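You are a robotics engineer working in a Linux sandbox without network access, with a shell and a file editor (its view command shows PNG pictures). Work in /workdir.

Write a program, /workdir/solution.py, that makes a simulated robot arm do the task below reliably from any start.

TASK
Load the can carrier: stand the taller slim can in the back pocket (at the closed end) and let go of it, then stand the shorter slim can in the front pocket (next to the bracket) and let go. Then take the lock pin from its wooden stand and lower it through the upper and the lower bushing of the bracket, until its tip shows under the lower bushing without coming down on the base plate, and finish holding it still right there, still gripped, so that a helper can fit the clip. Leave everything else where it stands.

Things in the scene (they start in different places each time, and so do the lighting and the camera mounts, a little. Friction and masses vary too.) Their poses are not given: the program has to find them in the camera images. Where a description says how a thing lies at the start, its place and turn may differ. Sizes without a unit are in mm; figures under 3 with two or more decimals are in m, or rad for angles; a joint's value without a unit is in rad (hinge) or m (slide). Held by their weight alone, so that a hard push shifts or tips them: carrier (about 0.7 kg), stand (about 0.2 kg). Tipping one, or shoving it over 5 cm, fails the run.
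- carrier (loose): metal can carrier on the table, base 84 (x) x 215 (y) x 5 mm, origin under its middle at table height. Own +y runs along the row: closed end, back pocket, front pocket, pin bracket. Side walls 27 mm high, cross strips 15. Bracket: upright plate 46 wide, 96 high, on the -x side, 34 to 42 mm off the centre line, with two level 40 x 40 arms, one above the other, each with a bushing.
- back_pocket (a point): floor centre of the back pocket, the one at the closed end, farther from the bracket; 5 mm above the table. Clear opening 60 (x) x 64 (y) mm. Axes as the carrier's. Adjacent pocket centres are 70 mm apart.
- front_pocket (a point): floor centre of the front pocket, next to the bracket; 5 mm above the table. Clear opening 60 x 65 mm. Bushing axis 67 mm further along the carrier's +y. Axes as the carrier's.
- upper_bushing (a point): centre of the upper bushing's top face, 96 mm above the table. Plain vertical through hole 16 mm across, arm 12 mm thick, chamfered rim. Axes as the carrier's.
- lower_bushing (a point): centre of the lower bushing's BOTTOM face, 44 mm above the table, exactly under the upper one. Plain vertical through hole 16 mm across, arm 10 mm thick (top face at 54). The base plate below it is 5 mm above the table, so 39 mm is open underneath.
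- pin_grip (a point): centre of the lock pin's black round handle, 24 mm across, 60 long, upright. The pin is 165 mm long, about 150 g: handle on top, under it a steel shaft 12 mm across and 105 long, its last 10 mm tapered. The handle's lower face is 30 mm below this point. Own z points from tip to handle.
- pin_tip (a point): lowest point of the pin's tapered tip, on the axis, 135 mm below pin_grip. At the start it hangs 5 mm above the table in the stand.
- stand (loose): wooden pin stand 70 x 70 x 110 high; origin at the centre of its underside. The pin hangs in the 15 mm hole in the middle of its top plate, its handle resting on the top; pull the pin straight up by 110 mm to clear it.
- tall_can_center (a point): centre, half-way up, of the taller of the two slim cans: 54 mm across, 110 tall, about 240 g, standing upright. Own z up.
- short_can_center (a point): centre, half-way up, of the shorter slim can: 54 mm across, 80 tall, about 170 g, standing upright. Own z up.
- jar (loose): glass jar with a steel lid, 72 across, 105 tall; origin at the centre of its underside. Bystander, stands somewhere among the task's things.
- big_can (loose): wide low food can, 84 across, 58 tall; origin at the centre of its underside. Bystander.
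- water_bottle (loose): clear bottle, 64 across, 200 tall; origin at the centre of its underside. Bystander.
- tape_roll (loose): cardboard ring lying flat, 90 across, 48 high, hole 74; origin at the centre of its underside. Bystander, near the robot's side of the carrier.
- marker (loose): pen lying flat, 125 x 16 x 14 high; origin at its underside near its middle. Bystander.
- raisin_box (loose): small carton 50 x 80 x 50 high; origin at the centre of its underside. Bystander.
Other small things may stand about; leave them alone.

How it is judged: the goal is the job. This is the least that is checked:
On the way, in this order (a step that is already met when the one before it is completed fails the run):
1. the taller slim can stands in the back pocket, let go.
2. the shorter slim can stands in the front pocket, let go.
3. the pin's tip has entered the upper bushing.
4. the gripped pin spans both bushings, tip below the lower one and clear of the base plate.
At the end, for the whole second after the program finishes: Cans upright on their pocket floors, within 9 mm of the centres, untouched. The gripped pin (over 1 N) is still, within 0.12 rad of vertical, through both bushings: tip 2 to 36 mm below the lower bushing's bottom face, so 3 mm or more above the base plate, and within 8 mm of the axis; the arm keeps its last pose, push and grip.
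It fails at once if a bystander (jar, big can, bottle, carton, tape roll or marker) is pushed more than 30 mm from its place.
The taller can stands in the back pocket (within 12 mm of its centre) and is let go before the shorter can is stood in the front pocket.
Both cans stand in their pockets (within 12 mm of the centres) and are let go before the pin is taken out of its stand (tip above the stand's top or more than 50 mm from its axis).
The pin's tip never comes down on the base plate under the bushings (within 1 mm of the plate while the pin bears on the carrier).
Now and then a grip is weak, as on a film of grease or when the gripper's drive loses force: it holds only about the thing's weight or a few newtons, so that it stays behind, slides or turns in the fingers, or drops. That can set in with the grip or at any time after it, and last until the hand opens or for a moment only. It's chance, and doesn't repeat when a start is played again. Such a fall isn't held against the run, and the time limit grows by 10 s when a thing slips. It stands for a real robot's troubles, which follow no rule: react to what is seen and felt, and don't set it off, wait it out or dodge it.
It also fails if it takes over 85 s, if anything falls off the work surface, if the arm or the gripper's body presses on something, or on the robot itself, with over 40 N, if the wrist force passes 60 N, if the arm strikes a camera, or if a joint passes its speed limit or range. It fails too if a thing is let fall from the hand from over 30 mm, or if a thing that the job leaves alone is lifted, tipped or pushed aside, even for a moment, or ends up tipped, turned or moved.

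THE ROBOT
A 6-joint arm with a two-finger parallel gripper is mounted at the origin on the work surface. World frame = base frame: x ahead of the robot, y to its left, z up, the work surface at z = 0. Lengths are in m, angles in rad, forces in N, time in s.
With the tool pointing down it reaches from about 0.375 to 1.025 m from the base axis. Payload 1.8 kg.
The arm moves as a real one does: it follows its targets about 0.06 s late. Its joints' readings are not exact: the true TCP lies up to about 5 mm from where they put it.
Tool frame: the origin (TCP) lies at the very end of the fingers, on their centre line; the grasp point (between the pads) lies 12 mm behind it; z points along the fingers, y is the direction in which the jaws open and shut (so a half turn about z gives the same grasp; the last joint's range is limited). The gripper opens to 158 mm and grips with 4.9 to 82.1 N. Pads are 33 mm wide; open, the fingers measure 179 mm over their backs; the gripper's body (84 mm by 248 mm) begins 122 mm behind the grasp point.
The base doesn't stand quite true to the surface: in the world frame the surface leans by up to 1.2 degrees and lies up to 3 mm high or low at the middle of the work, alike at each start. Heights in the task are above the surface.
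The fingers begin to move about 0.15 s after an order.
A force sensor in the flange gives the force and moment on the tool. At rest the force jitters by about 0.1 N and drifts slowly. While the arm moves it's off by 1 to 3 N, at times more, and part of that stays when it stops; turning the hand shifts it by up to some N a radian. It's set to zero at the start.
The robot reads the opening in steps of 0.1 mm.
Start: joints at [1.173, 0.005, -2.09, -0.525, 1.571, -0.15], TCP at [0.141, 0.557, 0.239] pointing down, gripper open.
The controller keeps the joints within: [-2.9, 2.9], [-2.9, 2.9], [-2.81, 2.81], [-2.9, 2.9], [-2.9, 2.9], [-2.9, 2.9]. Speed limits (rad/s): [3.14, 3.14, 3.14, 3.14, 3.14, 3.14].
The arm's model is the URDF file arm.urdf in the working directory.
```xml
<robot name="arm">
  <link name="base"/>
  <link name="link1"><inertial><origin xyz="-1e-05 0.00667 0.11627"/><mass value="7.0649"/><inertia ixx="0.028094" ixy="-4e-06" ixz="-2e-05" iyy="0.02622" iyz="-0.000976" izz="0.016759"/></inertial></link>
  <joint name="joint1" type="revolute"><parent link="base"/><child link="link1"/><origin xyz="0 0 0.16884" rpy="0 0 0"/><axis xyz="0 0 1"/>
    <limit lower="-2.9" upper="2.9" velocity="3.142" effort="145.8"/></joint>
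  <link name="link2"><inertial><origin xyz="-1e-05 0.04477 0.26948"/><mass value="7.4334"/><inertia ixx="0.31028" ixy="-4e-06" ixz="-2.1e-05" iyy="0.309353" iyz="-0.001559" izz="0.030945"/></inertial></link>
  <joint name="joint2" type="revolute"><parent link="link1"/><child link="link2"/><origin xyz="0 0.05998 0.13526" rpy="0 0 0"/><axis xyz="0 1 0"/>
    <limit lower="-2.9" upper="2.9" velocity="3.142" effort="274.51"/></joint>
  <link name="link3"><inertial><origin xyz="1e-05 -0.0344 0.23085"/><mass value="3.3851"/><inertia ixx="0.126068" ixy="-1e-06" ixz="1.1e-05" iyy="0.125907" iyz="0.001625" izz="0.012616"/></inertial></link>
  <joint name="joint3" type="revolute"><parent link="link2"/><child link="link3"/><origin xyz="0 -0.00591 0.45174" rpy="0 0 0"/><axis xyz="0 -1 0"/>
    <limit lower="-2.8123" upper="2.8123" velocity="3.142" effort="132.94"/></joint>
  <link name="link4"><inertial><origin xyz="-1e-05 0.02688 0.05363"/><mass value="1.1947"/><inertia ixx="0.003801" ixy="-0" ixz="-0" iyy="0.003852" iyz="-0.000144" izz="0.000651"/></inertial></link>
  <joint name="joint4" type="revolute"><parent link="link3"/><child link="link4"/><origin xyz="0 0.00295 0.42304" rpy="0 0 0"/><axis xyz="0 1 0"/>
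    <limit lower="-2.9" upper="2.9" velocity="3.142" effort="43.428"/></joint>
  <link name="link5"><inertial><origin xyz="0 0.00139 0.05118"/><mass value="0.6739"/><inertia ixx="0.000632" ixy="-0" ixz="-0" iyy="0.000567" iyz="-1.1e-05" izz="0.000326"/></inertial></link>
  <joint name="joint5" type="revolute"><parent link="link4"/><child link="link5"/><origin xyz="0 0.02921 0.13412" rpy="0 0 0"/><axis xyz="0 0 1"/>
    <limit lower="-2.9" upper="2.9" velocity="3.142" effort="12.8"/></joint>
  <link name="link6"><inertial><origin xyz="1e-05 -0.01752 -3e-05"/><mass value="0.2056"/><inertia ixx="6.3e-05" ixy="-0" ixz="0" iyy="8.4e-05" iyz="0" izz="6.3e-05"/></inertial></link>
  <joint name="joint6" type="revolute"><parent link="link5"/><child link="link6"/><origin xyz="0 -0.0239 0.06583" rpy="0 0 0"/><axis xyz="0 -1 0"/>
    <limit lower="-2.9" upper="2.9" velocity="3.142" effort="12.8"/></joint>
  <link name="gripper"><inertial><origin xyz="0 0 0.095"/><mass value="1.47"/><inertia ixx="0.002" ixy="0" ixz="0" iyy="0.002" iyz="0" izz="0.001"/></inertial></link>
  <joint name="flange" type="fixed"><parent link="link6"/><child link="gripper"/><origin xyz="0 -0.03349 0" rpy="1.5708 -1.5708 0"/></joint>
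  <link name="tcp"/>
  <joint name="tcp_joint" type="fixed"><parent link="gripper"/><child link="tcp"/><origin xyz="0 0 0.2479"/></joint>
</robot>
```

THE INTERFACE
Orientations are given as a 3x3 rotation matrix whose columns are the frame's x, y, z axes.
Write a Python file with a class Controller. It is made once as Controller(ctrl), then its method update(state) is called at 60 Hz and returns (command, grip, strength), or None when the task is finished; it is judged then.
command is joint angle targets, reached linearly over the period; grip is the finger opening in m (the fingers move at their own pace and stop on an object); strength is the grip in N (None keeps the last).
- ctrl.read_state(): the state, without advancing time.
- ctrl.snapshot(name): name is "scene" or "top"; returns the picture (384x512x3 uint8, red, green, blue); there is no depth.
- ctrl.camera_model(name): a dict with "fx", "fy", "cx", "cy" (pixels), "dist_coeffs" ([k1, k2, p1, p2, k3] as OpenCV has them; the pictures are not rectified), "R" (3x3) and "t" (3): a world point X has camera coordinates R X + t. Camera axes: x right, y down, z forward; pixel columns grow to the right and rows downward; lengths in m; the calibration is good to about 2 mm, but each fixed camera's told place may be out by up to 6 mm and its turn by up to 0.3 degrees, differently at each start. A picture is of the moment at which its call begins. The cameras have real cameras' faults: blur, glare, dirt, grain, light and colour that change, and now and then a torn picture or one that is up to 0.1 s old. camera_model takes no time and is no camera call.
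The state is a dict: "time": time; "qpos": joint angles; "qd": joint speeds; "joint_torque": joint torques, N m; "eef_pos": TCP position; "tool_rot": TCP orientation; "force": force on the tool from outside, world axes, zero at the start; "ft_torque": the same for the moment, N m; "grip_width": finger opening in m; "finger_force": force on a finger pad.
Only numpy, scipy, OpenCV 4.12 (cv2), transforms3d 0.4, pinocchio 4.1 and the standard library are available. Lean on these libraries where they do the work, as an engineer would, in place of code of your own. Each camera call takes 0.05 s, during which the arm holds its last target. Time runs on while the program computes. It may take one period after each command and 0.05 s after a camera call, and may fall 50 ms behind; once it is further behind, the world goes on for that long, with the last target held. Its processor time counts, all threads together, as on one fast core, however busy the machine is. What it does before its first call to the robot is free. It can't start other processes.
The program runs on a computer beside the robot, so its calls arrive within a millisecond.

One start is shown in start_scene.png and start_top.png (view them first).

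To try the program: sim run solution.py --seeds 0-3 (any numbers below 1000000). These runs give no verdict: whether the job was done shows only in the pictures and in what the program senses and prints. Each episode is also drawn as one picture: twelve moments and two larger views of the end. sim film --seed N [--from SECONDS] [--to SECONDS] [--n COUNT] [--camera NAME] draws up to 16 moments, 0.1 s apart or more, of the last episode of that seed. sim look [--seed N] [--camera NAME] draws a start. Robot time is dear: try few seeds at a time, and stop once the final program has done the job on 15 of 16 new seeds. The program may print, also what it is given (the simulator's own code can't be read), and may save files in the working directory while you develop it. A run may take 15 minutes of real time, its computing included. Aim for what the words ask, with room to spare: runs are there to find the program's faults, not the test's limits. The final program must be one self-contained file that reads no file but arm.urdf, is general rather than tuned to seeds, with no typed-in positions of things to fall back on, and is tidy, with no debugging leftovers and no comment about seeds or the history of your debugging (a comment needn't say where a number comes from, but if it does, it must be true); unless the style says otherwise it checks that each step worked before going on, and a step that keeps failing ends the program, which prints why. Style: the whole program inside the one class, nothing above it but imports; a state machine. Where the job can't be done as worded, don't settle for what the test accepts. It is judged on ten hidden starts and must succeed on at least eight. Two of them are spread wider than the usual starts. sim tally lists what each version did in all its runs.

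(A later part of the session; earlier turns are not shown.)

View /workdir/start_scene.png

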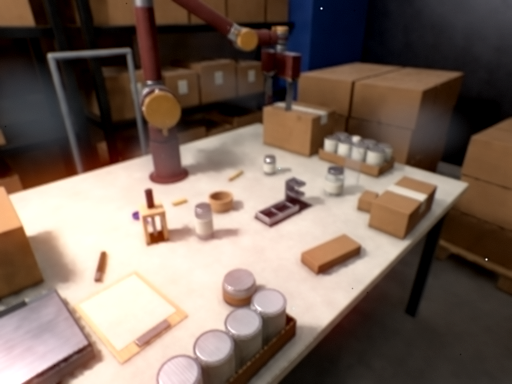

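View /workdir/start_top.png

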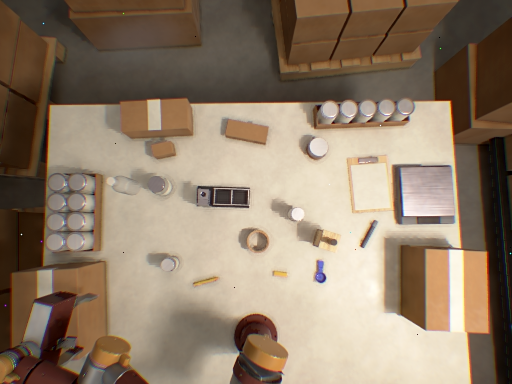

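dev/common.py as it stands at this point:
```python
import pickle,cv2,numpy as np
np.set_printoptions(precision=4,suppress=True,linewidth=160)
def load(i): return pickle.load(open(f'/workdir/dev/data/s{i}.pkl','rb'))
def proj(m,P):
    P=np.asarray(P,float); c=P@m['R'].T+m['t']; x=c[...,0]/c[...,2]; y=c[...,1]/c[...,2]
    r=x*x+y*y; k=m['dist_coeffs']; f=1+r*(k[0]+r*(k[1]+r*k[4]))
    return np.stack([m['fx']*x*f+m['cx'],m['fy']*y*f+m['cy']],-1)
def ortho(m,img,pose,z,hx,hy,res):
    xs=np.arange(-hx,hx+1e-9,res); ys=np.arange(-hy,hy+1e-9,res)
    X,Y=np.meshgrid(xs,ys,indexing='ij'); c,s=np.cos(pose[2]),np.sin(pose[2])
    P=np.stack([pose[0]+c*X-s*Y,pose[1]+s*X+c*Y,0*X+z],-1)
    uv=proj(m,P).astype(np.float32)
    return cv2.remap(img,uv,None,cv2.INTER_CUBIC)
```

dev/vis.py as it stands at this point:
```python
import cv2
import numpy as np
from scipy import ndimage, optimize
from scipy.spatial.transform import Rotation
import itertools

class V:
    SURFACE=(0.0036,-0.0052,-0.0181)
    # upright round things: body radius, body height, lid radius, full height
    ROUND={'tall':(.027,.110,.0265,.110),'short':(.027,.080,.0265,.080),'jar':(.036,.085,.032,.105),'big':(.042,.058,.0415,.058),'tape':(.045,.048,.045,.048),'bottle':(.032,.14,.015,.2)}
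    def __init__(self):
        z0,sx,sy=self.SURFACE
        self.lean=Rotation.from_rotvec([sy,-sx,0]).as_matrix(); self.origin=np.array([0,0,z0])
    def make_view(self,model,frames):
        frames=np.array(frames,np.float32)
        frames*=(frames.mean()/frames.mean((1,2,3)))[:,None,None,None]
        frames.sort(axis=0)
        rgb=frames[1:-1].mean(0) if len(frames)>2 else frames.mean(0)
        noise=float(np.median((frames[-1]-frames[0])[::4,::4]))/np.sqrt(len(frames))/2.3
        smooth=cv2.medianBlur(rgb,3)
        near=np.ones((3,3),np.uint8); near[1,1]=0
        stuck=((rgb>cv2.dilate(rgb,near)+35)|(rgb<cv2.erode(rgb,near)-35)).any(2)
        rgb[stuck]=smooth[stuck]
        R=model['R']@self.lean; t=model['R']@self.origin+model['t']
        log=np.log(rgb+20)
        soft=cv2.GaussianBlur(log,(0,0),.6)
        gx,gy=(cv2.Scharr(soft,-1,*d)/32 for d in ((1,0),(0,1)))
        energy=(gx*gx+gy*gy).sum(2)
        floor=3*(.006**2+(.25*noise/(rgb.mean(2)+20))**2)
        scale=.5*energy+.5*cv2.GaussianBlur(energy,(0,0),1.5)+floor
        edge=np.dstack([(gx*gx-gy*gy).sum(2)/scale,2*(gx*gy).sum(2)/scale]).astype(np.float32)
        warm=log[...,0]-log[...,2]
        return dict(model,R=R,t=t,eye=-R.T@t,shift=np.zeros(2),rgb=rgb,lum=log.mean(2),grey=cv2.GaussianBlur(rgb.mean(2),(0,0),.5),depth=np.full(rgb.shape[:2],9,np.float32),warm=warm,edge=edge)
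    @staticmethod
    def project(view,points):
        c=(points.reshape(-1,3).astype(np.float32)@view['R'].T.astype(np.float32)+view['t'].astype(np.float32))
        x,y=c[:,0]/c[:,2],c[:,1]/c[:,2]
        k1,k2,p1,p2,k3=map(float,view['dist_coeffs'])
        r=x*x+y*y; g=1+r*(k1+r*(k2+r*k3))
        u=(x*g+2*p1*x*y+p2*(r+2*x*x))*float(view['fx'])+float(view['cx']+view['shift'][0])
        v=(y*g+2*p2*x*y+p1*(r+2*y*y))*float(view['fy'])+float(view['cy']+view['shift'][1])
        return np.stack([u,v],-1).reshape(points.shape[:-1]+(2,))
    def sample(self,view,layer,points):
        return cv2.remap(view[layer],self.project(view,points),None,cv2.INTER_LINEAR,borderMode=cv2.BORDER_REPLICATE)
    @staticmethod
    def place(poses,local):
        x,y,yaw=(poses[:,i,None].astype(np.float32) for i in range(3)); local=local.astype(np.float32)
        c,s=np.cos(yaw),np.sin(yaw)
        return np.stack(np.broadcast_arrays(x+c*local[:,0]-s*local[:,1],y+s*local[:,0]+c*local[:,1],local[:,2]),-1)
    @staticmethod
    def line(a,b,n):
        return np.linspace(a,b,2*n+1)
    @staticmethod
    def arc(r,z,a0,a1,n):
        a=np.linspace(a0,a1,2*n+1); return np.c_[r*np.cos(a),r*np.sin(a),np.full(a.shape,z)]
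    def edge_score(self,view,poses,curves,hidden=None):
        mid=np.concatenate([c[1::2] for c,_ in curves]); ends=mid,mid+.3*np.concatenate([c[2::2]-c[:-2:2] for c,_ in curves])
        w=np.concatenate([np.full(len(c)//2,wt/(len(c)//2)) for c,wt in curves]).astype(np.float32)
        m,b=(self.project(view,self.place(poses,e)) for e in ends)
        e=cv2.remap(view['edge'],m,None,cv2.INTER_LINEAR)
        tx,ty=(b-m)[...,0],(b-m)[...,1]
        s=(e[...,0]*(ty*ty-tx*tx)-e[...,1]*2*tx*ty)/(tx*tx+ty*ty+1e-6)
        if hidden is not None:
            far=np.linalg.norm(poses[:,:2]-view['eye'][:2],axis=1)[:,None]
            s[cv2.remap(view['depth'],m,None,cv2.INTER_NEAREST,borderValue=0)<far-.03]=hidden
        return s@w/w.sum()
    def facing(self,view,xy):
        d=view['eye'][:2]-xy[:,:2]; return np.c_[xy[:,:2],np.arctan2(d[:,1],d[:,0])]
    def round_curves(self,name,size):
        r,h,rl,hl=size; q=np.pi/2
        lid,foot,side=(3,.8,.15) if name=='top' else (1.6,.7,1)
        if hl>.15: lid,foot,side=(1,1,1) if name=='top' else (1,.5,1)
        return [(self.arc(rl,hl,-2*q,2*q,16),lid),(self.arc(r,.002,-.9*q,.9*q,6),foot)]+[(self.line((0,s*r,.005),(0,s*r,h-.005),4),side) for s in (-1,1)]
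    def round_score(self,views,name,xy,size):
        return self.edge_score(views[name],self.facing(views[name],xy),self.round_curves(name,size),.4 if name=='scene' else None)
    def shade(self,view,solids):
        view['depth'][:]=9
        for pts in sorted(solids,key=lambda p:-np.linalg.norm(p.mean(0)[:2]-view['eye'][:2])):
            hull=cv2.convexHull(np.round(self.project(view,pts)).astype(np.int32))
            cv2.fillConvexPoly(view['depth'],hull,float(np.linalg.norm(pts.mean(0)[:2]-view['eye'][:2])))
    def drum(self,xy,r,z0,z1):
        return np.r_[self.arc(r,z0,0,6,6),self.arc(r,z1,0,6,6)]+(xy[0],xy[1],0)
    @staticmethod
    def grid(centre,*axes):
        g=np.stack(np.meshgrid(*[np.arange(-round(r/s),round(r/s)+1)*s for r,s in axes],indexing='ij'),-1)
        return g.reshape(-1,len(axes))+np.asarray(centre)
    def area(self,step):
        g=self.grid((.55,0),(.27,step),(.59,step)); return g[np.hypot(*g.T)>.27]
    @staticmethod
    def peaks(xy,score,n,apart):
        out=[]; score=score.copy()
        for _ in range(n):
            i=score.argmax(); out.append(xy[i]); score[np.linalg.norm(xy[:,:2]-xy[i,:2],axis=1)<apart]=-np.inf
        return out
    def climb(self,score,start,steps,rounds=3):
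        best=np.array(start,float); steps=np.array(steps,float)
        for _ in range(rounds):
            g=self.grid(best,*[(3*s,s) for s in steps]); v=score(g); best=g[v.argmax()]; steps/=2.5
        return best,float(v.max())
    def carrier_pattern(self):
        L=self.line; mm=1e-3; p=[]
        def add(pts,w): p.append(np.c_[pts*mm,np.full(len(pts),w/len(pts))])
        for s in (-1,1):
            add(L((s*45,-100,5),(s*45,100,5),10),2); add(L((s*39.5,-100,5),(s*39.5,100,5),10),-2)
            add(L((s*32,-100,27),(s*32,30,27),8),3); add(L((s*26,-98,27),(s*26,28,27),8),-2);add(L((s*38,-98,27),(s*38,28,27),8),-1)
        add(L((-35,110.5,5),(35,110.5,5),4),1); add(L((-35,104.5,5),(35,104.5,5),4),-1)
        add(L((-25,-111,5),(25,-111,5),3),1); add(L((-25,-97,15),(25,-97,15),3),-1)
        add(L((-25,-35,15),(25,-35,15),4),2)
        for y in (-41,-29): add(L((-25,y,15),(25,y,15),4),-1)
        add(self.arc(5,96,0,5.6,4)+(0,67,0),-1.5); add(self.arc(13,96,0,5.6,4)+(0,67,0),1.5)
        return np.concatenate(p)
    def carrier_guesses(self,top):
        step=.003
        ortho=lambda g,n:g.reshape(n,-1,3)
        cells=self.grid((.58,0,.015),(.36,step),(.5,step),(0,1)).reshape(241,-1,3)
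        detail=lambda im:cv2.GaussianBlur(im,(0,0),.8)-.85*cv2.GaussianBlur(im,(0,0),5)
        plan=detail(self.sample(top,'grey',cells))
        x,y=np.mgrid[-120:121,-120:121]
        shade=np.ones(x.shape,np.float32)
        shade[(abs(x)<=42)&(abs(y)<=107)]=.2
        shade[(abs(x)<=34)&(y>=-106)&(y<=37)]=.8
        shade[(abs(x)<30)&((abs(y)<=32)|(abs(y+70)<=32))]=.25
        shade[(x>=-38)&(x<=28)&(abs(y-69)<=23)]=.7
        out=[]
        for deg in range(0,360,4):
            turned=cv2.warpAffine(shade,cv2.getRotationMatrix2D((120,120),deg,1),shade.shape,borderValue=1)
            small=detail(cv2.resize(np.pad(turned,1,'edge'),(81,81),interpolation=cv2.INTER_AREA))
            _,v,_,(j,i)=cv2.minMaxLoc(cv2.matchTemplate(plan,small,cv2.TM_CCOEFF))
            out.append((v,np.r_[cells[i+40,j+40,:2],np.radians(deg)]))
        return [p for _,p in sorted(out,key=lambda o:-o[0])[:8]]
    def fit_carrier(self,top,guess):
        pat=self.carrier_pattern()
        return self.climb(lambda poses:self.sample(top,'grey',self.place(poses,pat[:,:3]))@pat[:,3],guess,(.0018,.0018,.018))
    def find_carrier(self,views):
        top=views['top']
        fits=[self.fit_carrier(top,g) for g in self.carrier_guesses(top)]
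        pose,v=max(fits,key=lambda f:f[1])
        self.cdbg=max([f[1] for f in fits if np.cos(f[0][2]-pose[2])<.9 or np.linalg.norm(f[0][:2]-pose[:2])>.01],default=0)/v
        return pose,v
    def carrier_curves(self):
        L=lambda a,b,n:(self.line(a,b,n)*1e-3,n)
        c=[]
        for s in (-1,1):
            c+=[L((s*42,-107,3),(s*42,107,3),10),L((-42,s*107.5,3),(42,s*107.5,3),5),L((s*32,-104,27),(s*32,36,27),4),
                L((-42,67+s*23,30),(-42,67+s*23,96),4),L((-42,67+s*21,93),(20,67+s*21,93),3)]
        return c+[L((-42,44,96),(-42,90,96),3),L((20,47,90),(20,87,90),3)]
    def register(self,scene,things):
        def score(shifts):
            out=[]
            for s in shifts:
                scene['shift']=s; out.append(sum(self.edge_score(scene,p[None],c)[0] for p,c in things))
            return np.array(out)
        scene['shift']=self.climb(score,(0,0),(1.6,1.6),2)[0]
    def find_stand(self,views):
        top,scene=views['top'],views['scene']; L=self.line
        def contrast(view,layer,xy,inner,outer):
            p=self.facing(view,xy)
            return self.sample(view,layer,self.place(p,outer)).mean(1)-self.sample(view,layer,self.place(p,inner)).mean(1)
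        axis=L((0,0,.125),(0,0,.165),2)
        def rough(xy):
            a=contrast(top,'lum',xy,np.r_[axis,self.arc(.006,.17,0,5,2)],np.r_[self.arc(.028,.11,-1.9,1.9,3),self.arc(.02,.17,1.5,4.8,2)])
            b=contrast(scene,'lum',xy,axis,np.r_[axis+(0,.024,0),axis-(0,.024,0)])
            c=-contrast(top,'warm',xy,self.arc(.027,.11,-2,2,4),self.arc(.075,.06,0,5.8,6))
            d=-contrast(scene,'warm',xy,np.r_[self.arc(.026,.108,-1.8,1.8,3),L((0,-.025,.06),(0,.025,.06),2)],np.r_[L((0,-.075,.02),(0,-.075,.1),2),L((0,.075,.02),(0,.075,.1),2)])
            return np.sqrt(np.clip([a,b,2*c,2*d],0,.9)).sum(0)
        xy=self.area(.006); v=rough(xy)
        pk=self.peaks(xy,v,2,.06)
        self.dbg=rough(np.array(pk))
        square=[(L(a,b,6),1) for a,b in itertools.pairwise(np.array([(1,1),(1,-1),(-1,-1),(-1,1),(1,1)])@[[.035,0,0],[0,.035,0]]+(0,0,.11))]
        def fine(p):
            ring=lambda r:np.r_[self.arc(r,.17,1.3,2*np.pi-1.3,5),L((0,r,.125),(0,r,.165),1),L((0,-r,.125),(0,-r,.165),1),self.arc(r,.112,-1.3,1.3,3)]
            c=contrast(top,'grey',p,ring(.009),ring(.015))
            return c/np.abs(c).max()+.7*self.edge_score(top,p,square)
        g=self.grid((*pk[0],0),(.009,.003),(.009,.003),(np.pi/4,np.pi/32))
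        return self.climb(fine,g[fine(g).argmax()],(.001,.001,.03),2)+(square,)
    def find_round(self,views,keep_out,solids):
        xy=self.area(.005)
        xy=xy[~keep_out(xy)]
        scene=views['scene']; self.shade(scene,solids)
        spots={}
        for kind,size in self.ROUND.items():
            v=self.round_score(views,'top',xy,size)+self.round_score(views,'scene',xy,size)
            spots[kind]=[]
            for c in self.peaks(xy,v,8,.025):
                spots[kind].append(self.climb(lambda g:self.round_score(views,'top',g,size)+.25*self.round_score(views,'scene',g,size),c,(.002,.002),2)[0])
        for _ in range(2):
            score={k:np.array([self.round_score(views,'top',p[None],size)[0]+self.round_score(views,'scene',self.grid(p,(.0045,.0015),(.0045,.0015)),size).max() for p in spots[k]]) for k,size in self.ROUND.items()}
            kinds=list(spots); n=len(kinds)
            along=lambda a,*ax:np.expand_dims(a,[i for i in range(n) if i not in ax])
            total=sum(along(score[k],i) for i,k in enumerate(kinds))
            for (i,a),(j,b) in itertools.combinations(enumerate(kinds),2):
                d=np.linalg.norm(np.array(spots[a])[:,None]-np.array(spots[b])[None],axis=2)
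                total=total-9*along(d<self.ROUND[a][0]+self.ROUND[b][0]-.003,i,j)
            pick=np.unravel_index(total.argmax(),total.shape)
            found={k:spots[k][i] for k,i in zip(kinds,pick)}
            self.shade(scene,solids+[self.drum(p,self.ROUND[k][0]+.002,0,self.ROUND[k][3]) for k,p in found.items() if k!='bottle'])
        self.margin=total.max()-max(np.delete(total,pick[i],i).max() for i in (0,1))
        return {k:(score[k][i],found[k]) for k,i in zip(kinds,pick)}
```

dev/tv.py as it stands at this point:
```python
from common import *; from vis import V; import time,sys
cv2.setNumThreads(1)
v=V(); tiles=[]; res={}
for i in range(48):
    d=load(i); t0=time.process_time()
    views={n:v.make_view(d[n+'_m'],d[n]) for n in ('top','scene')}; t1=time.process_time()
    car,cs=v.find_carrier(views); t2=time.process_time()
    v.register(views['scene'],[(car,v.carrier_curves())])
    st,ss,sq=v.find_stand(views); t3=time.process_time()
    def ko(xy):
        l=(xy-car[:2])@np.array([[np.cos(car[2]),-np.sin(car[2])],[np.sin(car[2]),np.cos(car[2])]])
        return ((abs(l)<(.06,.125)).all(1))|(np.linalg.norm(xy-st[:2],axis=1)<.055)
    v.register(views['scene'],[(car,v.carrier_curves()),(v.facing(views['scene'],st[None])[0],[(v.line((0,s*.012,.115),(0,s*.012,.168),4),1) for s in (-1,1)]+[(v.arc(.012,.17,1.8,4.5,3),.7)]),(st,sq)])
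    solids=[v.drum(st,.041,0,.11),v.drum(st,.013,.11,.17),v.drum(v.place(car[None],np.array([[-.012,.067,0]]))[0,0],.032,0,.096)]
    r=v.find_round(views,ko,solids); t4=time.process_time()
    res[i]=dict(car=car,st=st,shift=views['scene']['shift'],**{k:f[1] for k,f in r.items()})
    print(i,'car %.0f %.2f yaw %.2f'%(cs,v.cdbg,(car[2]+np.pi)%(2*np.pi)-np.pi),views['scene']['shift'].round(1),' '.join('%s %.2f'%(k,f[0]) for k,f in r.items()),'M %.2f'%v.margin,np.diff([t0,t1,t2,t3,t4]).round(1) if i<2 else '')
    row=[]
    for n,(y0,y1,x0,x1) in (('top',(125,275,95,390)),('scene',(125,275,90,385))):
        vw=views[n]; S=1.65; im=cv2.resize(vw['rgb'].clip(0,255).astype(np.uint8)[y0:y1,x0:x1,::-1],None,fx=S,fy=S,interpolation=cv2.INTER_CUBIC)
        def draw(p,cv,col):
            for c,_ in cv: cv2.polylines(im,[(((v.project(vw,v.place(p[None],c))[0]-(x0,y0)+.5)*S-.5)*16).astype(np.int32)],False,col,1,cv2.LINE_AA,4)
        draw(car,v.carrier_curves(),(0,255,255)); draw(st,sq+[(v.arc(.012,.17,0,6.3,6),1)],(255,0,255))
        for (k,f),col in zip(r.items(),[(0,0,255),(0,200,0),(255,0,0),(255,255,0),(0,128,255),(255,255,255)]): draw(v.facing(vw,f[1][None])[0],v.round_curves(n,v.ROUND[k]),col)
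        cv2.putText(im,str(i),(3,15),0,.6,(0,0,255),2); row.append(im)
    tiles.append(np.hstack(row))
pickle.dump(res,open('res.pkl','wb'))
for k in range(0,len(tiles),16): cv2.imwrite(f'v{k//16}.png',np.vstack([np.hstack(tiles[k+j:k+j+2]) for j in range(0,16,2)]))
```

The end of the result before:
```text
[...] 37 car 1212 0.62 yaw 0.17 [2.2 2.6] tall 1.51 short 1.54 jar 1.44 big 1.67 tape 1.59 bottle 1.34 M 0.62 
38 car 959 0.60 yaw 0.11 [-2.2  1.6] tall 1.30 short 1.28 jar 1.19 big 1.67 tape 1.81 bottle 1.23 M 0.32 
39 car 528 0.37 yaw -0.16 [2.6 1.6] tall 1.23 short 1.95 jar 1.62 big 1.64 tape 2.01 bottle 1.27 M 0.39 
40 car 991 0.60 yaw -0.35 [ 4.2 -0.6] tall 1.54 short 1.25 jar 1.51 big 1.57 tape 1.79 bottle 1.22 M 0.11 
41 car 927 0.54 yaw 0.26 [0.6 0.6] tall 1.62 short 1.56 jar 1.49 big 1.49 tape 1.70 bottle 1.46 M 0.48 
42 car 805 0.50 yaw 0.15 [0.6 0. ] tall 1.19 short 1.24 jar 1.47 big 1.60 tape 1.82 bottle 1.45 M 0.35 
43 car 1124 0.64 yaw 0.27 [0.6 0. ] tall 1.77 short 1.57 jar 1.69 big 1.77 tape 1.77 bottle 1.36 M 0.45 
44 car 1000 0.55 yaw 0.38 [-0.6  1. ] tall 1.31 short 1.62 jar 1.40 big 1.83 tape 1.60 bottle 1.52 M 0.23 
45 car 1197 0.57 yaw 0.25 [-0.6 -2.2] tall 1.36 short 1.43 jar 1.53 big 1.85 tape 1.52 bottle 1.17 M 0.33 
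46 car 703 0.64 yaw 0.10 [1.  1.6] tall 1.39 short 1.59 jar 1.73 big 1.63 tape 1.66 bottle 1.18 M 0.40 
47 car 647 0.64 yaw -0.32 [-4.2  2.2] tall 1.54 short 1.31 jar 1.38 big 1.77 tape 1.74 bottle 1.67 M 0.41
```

```bash
cd /workdir/dev; cat > avg.py <<'E'
from common import *; from vis import V
v=V(); res=pickle.load(open('res.pkl','rb')); A={}
for i in range(48):
    d=load(i); views={n:v.make_view(d[n+'_m'],d[n]) for n in ('top','scene')}; views['scene']['shift']=res[i]['shift']
    for k in ('tall','short','jar'):
        p=res[i][k]; size=v.ROUND[k]
        g=v.grid(p,(.0045,.0015),(.0045,.0015)); ps=g[v.round_score(views,'scene',g,size).argmax()]
        z,y=np.mgrid[.14:-.03:-.0005,-.05:.05:.0005]
        loc=np.c_[0*y.ravel(),y.ravel(),z.ravel()]
        P=v.place(v.facing(views['scene'],ps[None]),loc).reshape(*y.shape,3); a=v.sample(views['scene'],'rgb',P); a=a/a[:,:20].mean((0,1))*190
        x,y=np.mgrid[-.05:.05:.0005,-.05:.05:.0005]
        P=v.place(v.facing(views['top'],p[None]),np.c_[x.ravel(),y.ravel(),0*x.ravel()+size[3]]).reshape(*y.shape,3); b=v.sample(views['top'],'rgb',P); b=b/b[:20].mean((0,1))*190
        gm=lambda a:(lambda g:np.repeat((g/g.mean()*70)[...,None],3,2))(np.hypot(*np.gradient(cv2.GaussianBlur(a.mean(2),(0,0),2))))
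        A.setdefault(k,[]).append(np.hstack([np.vstack([a,b]),np.vstack([gm(a),gm(b)])]))
im=cv2.resize(np.hstack([np.median(A[k],0) for k in A]).clip(0,255).astype(np.uint8)[...,::-1],None,fx=1.5,fy=1.5)
for z in range(-20,131,10): cv2.putText(im,str(z),(0,(140-z)*3+4),0,.35,(0,0,255))
for j in range(6):
  for r in (27,32,36): cv2.ellipse(im,(150+300*j,510+150),(3*r,3*r),0,170,190,(0,0,255))
cv2.imwrite('a.png',im)
E
python avg.py
```

View /workdir/dev/a.png

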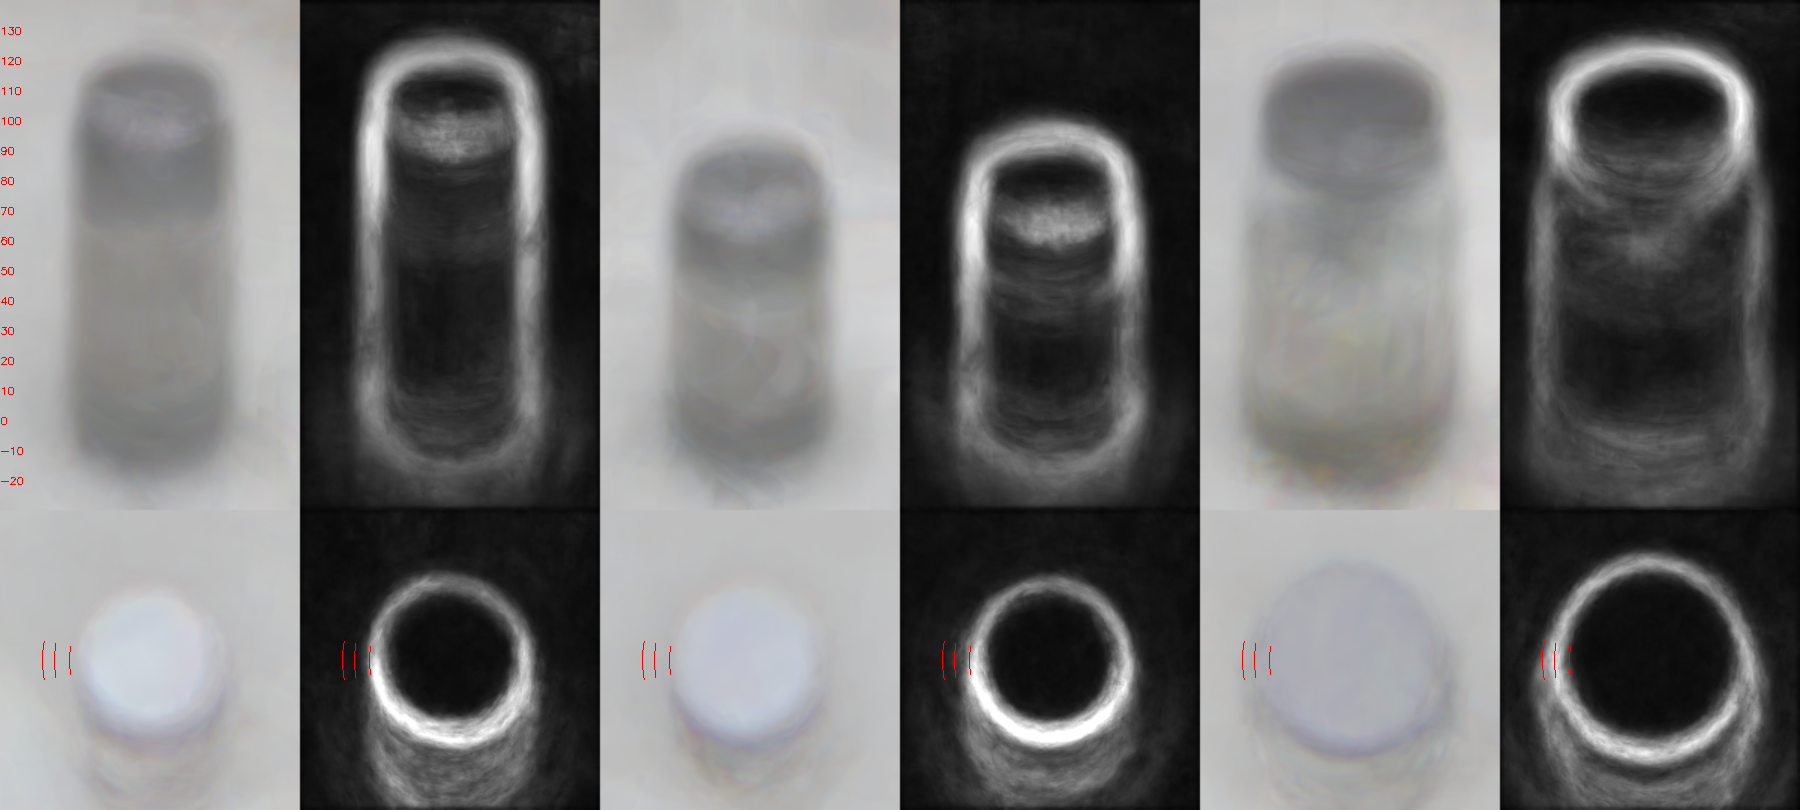

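```bash
cd /workdir/dev; cp res.pkl res0.pkl; python - <<'E'
s=open('vis.py').read()
s=s.replace("'tall':(.027,.110,.0265,.110),'short':(.027,.080,.0265,.080),'jar':(.036,.085,.032,.105)","'tall':(.0265,.110,.025,.110),'short':(.0265,.080,.025,.080),'jar':(.036,.080,.031,.105)").replace(".0415,.058",".040,.058")
a=s.index("        lid,foot,side=(3"); b=s.index("    def round_score")
s=s[:a]+'''        far,near,foot,side=(1.5,1.5,.6,.1) if name=='top' else (1.6,.5,.6,.9)
        if hl>.15: far,near,foot,side=.5,.5,1,1
        return [(self.arc(rl,hl,q,3*q,8),far),(self.arc(rl,hl,-q,q,8),near),(self.arc(r,.002,-.9*q,.9*q,6),foot)]+[(self.line((0,s*r,.005),(0,s*r,h-.005),4),side) for s in (-1,1)]
'''+s[b:]
open('vis.py','w').write(s)
s=open('tv.py').read()
s=s.replace("    tiles.append(np.hstack(row))","    if v.margin<.2 or any(np.linalg.norm(res[i][k]-old[i][k])>.008 for k in ('tall','short','jar')): tiles.append(np.hstack(row)); print(i,[k for k in r if np.linalg.norm(res[i][k]-old[i][k])>.008],'M %.2f'%v.margin)").replace("v=V();","old=pickle.load(open('res0.pkl','rb'));v=V();").replace("    print(i,'car","    if 0: print(i,'car").replace("for k in range(0,len(tiles),16)","tiles+=[0*tiles[0]]*(-len(tiles)%2)\nfor k in range(0,len(tiles),16)").replace("for j in range(0,16,2)","for j in range(0,min(16,len(tiles)-k),2)")
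open('tv.py','w').write(s)
E
export OMP_NUM_THREADS=1 OPENBLAS_NUM_THREADS=1; python tv.py
```

View /workdir/dev/v0.png

```text
0 [] M 0.17
9 ['short', 'big', 'tape'] M 0.44
12 ['jar', 'big', 'tape'] M 0.61
24 ['tall', 'short'] M 0.12
25 ['tall', 'short'] M 0.18
```

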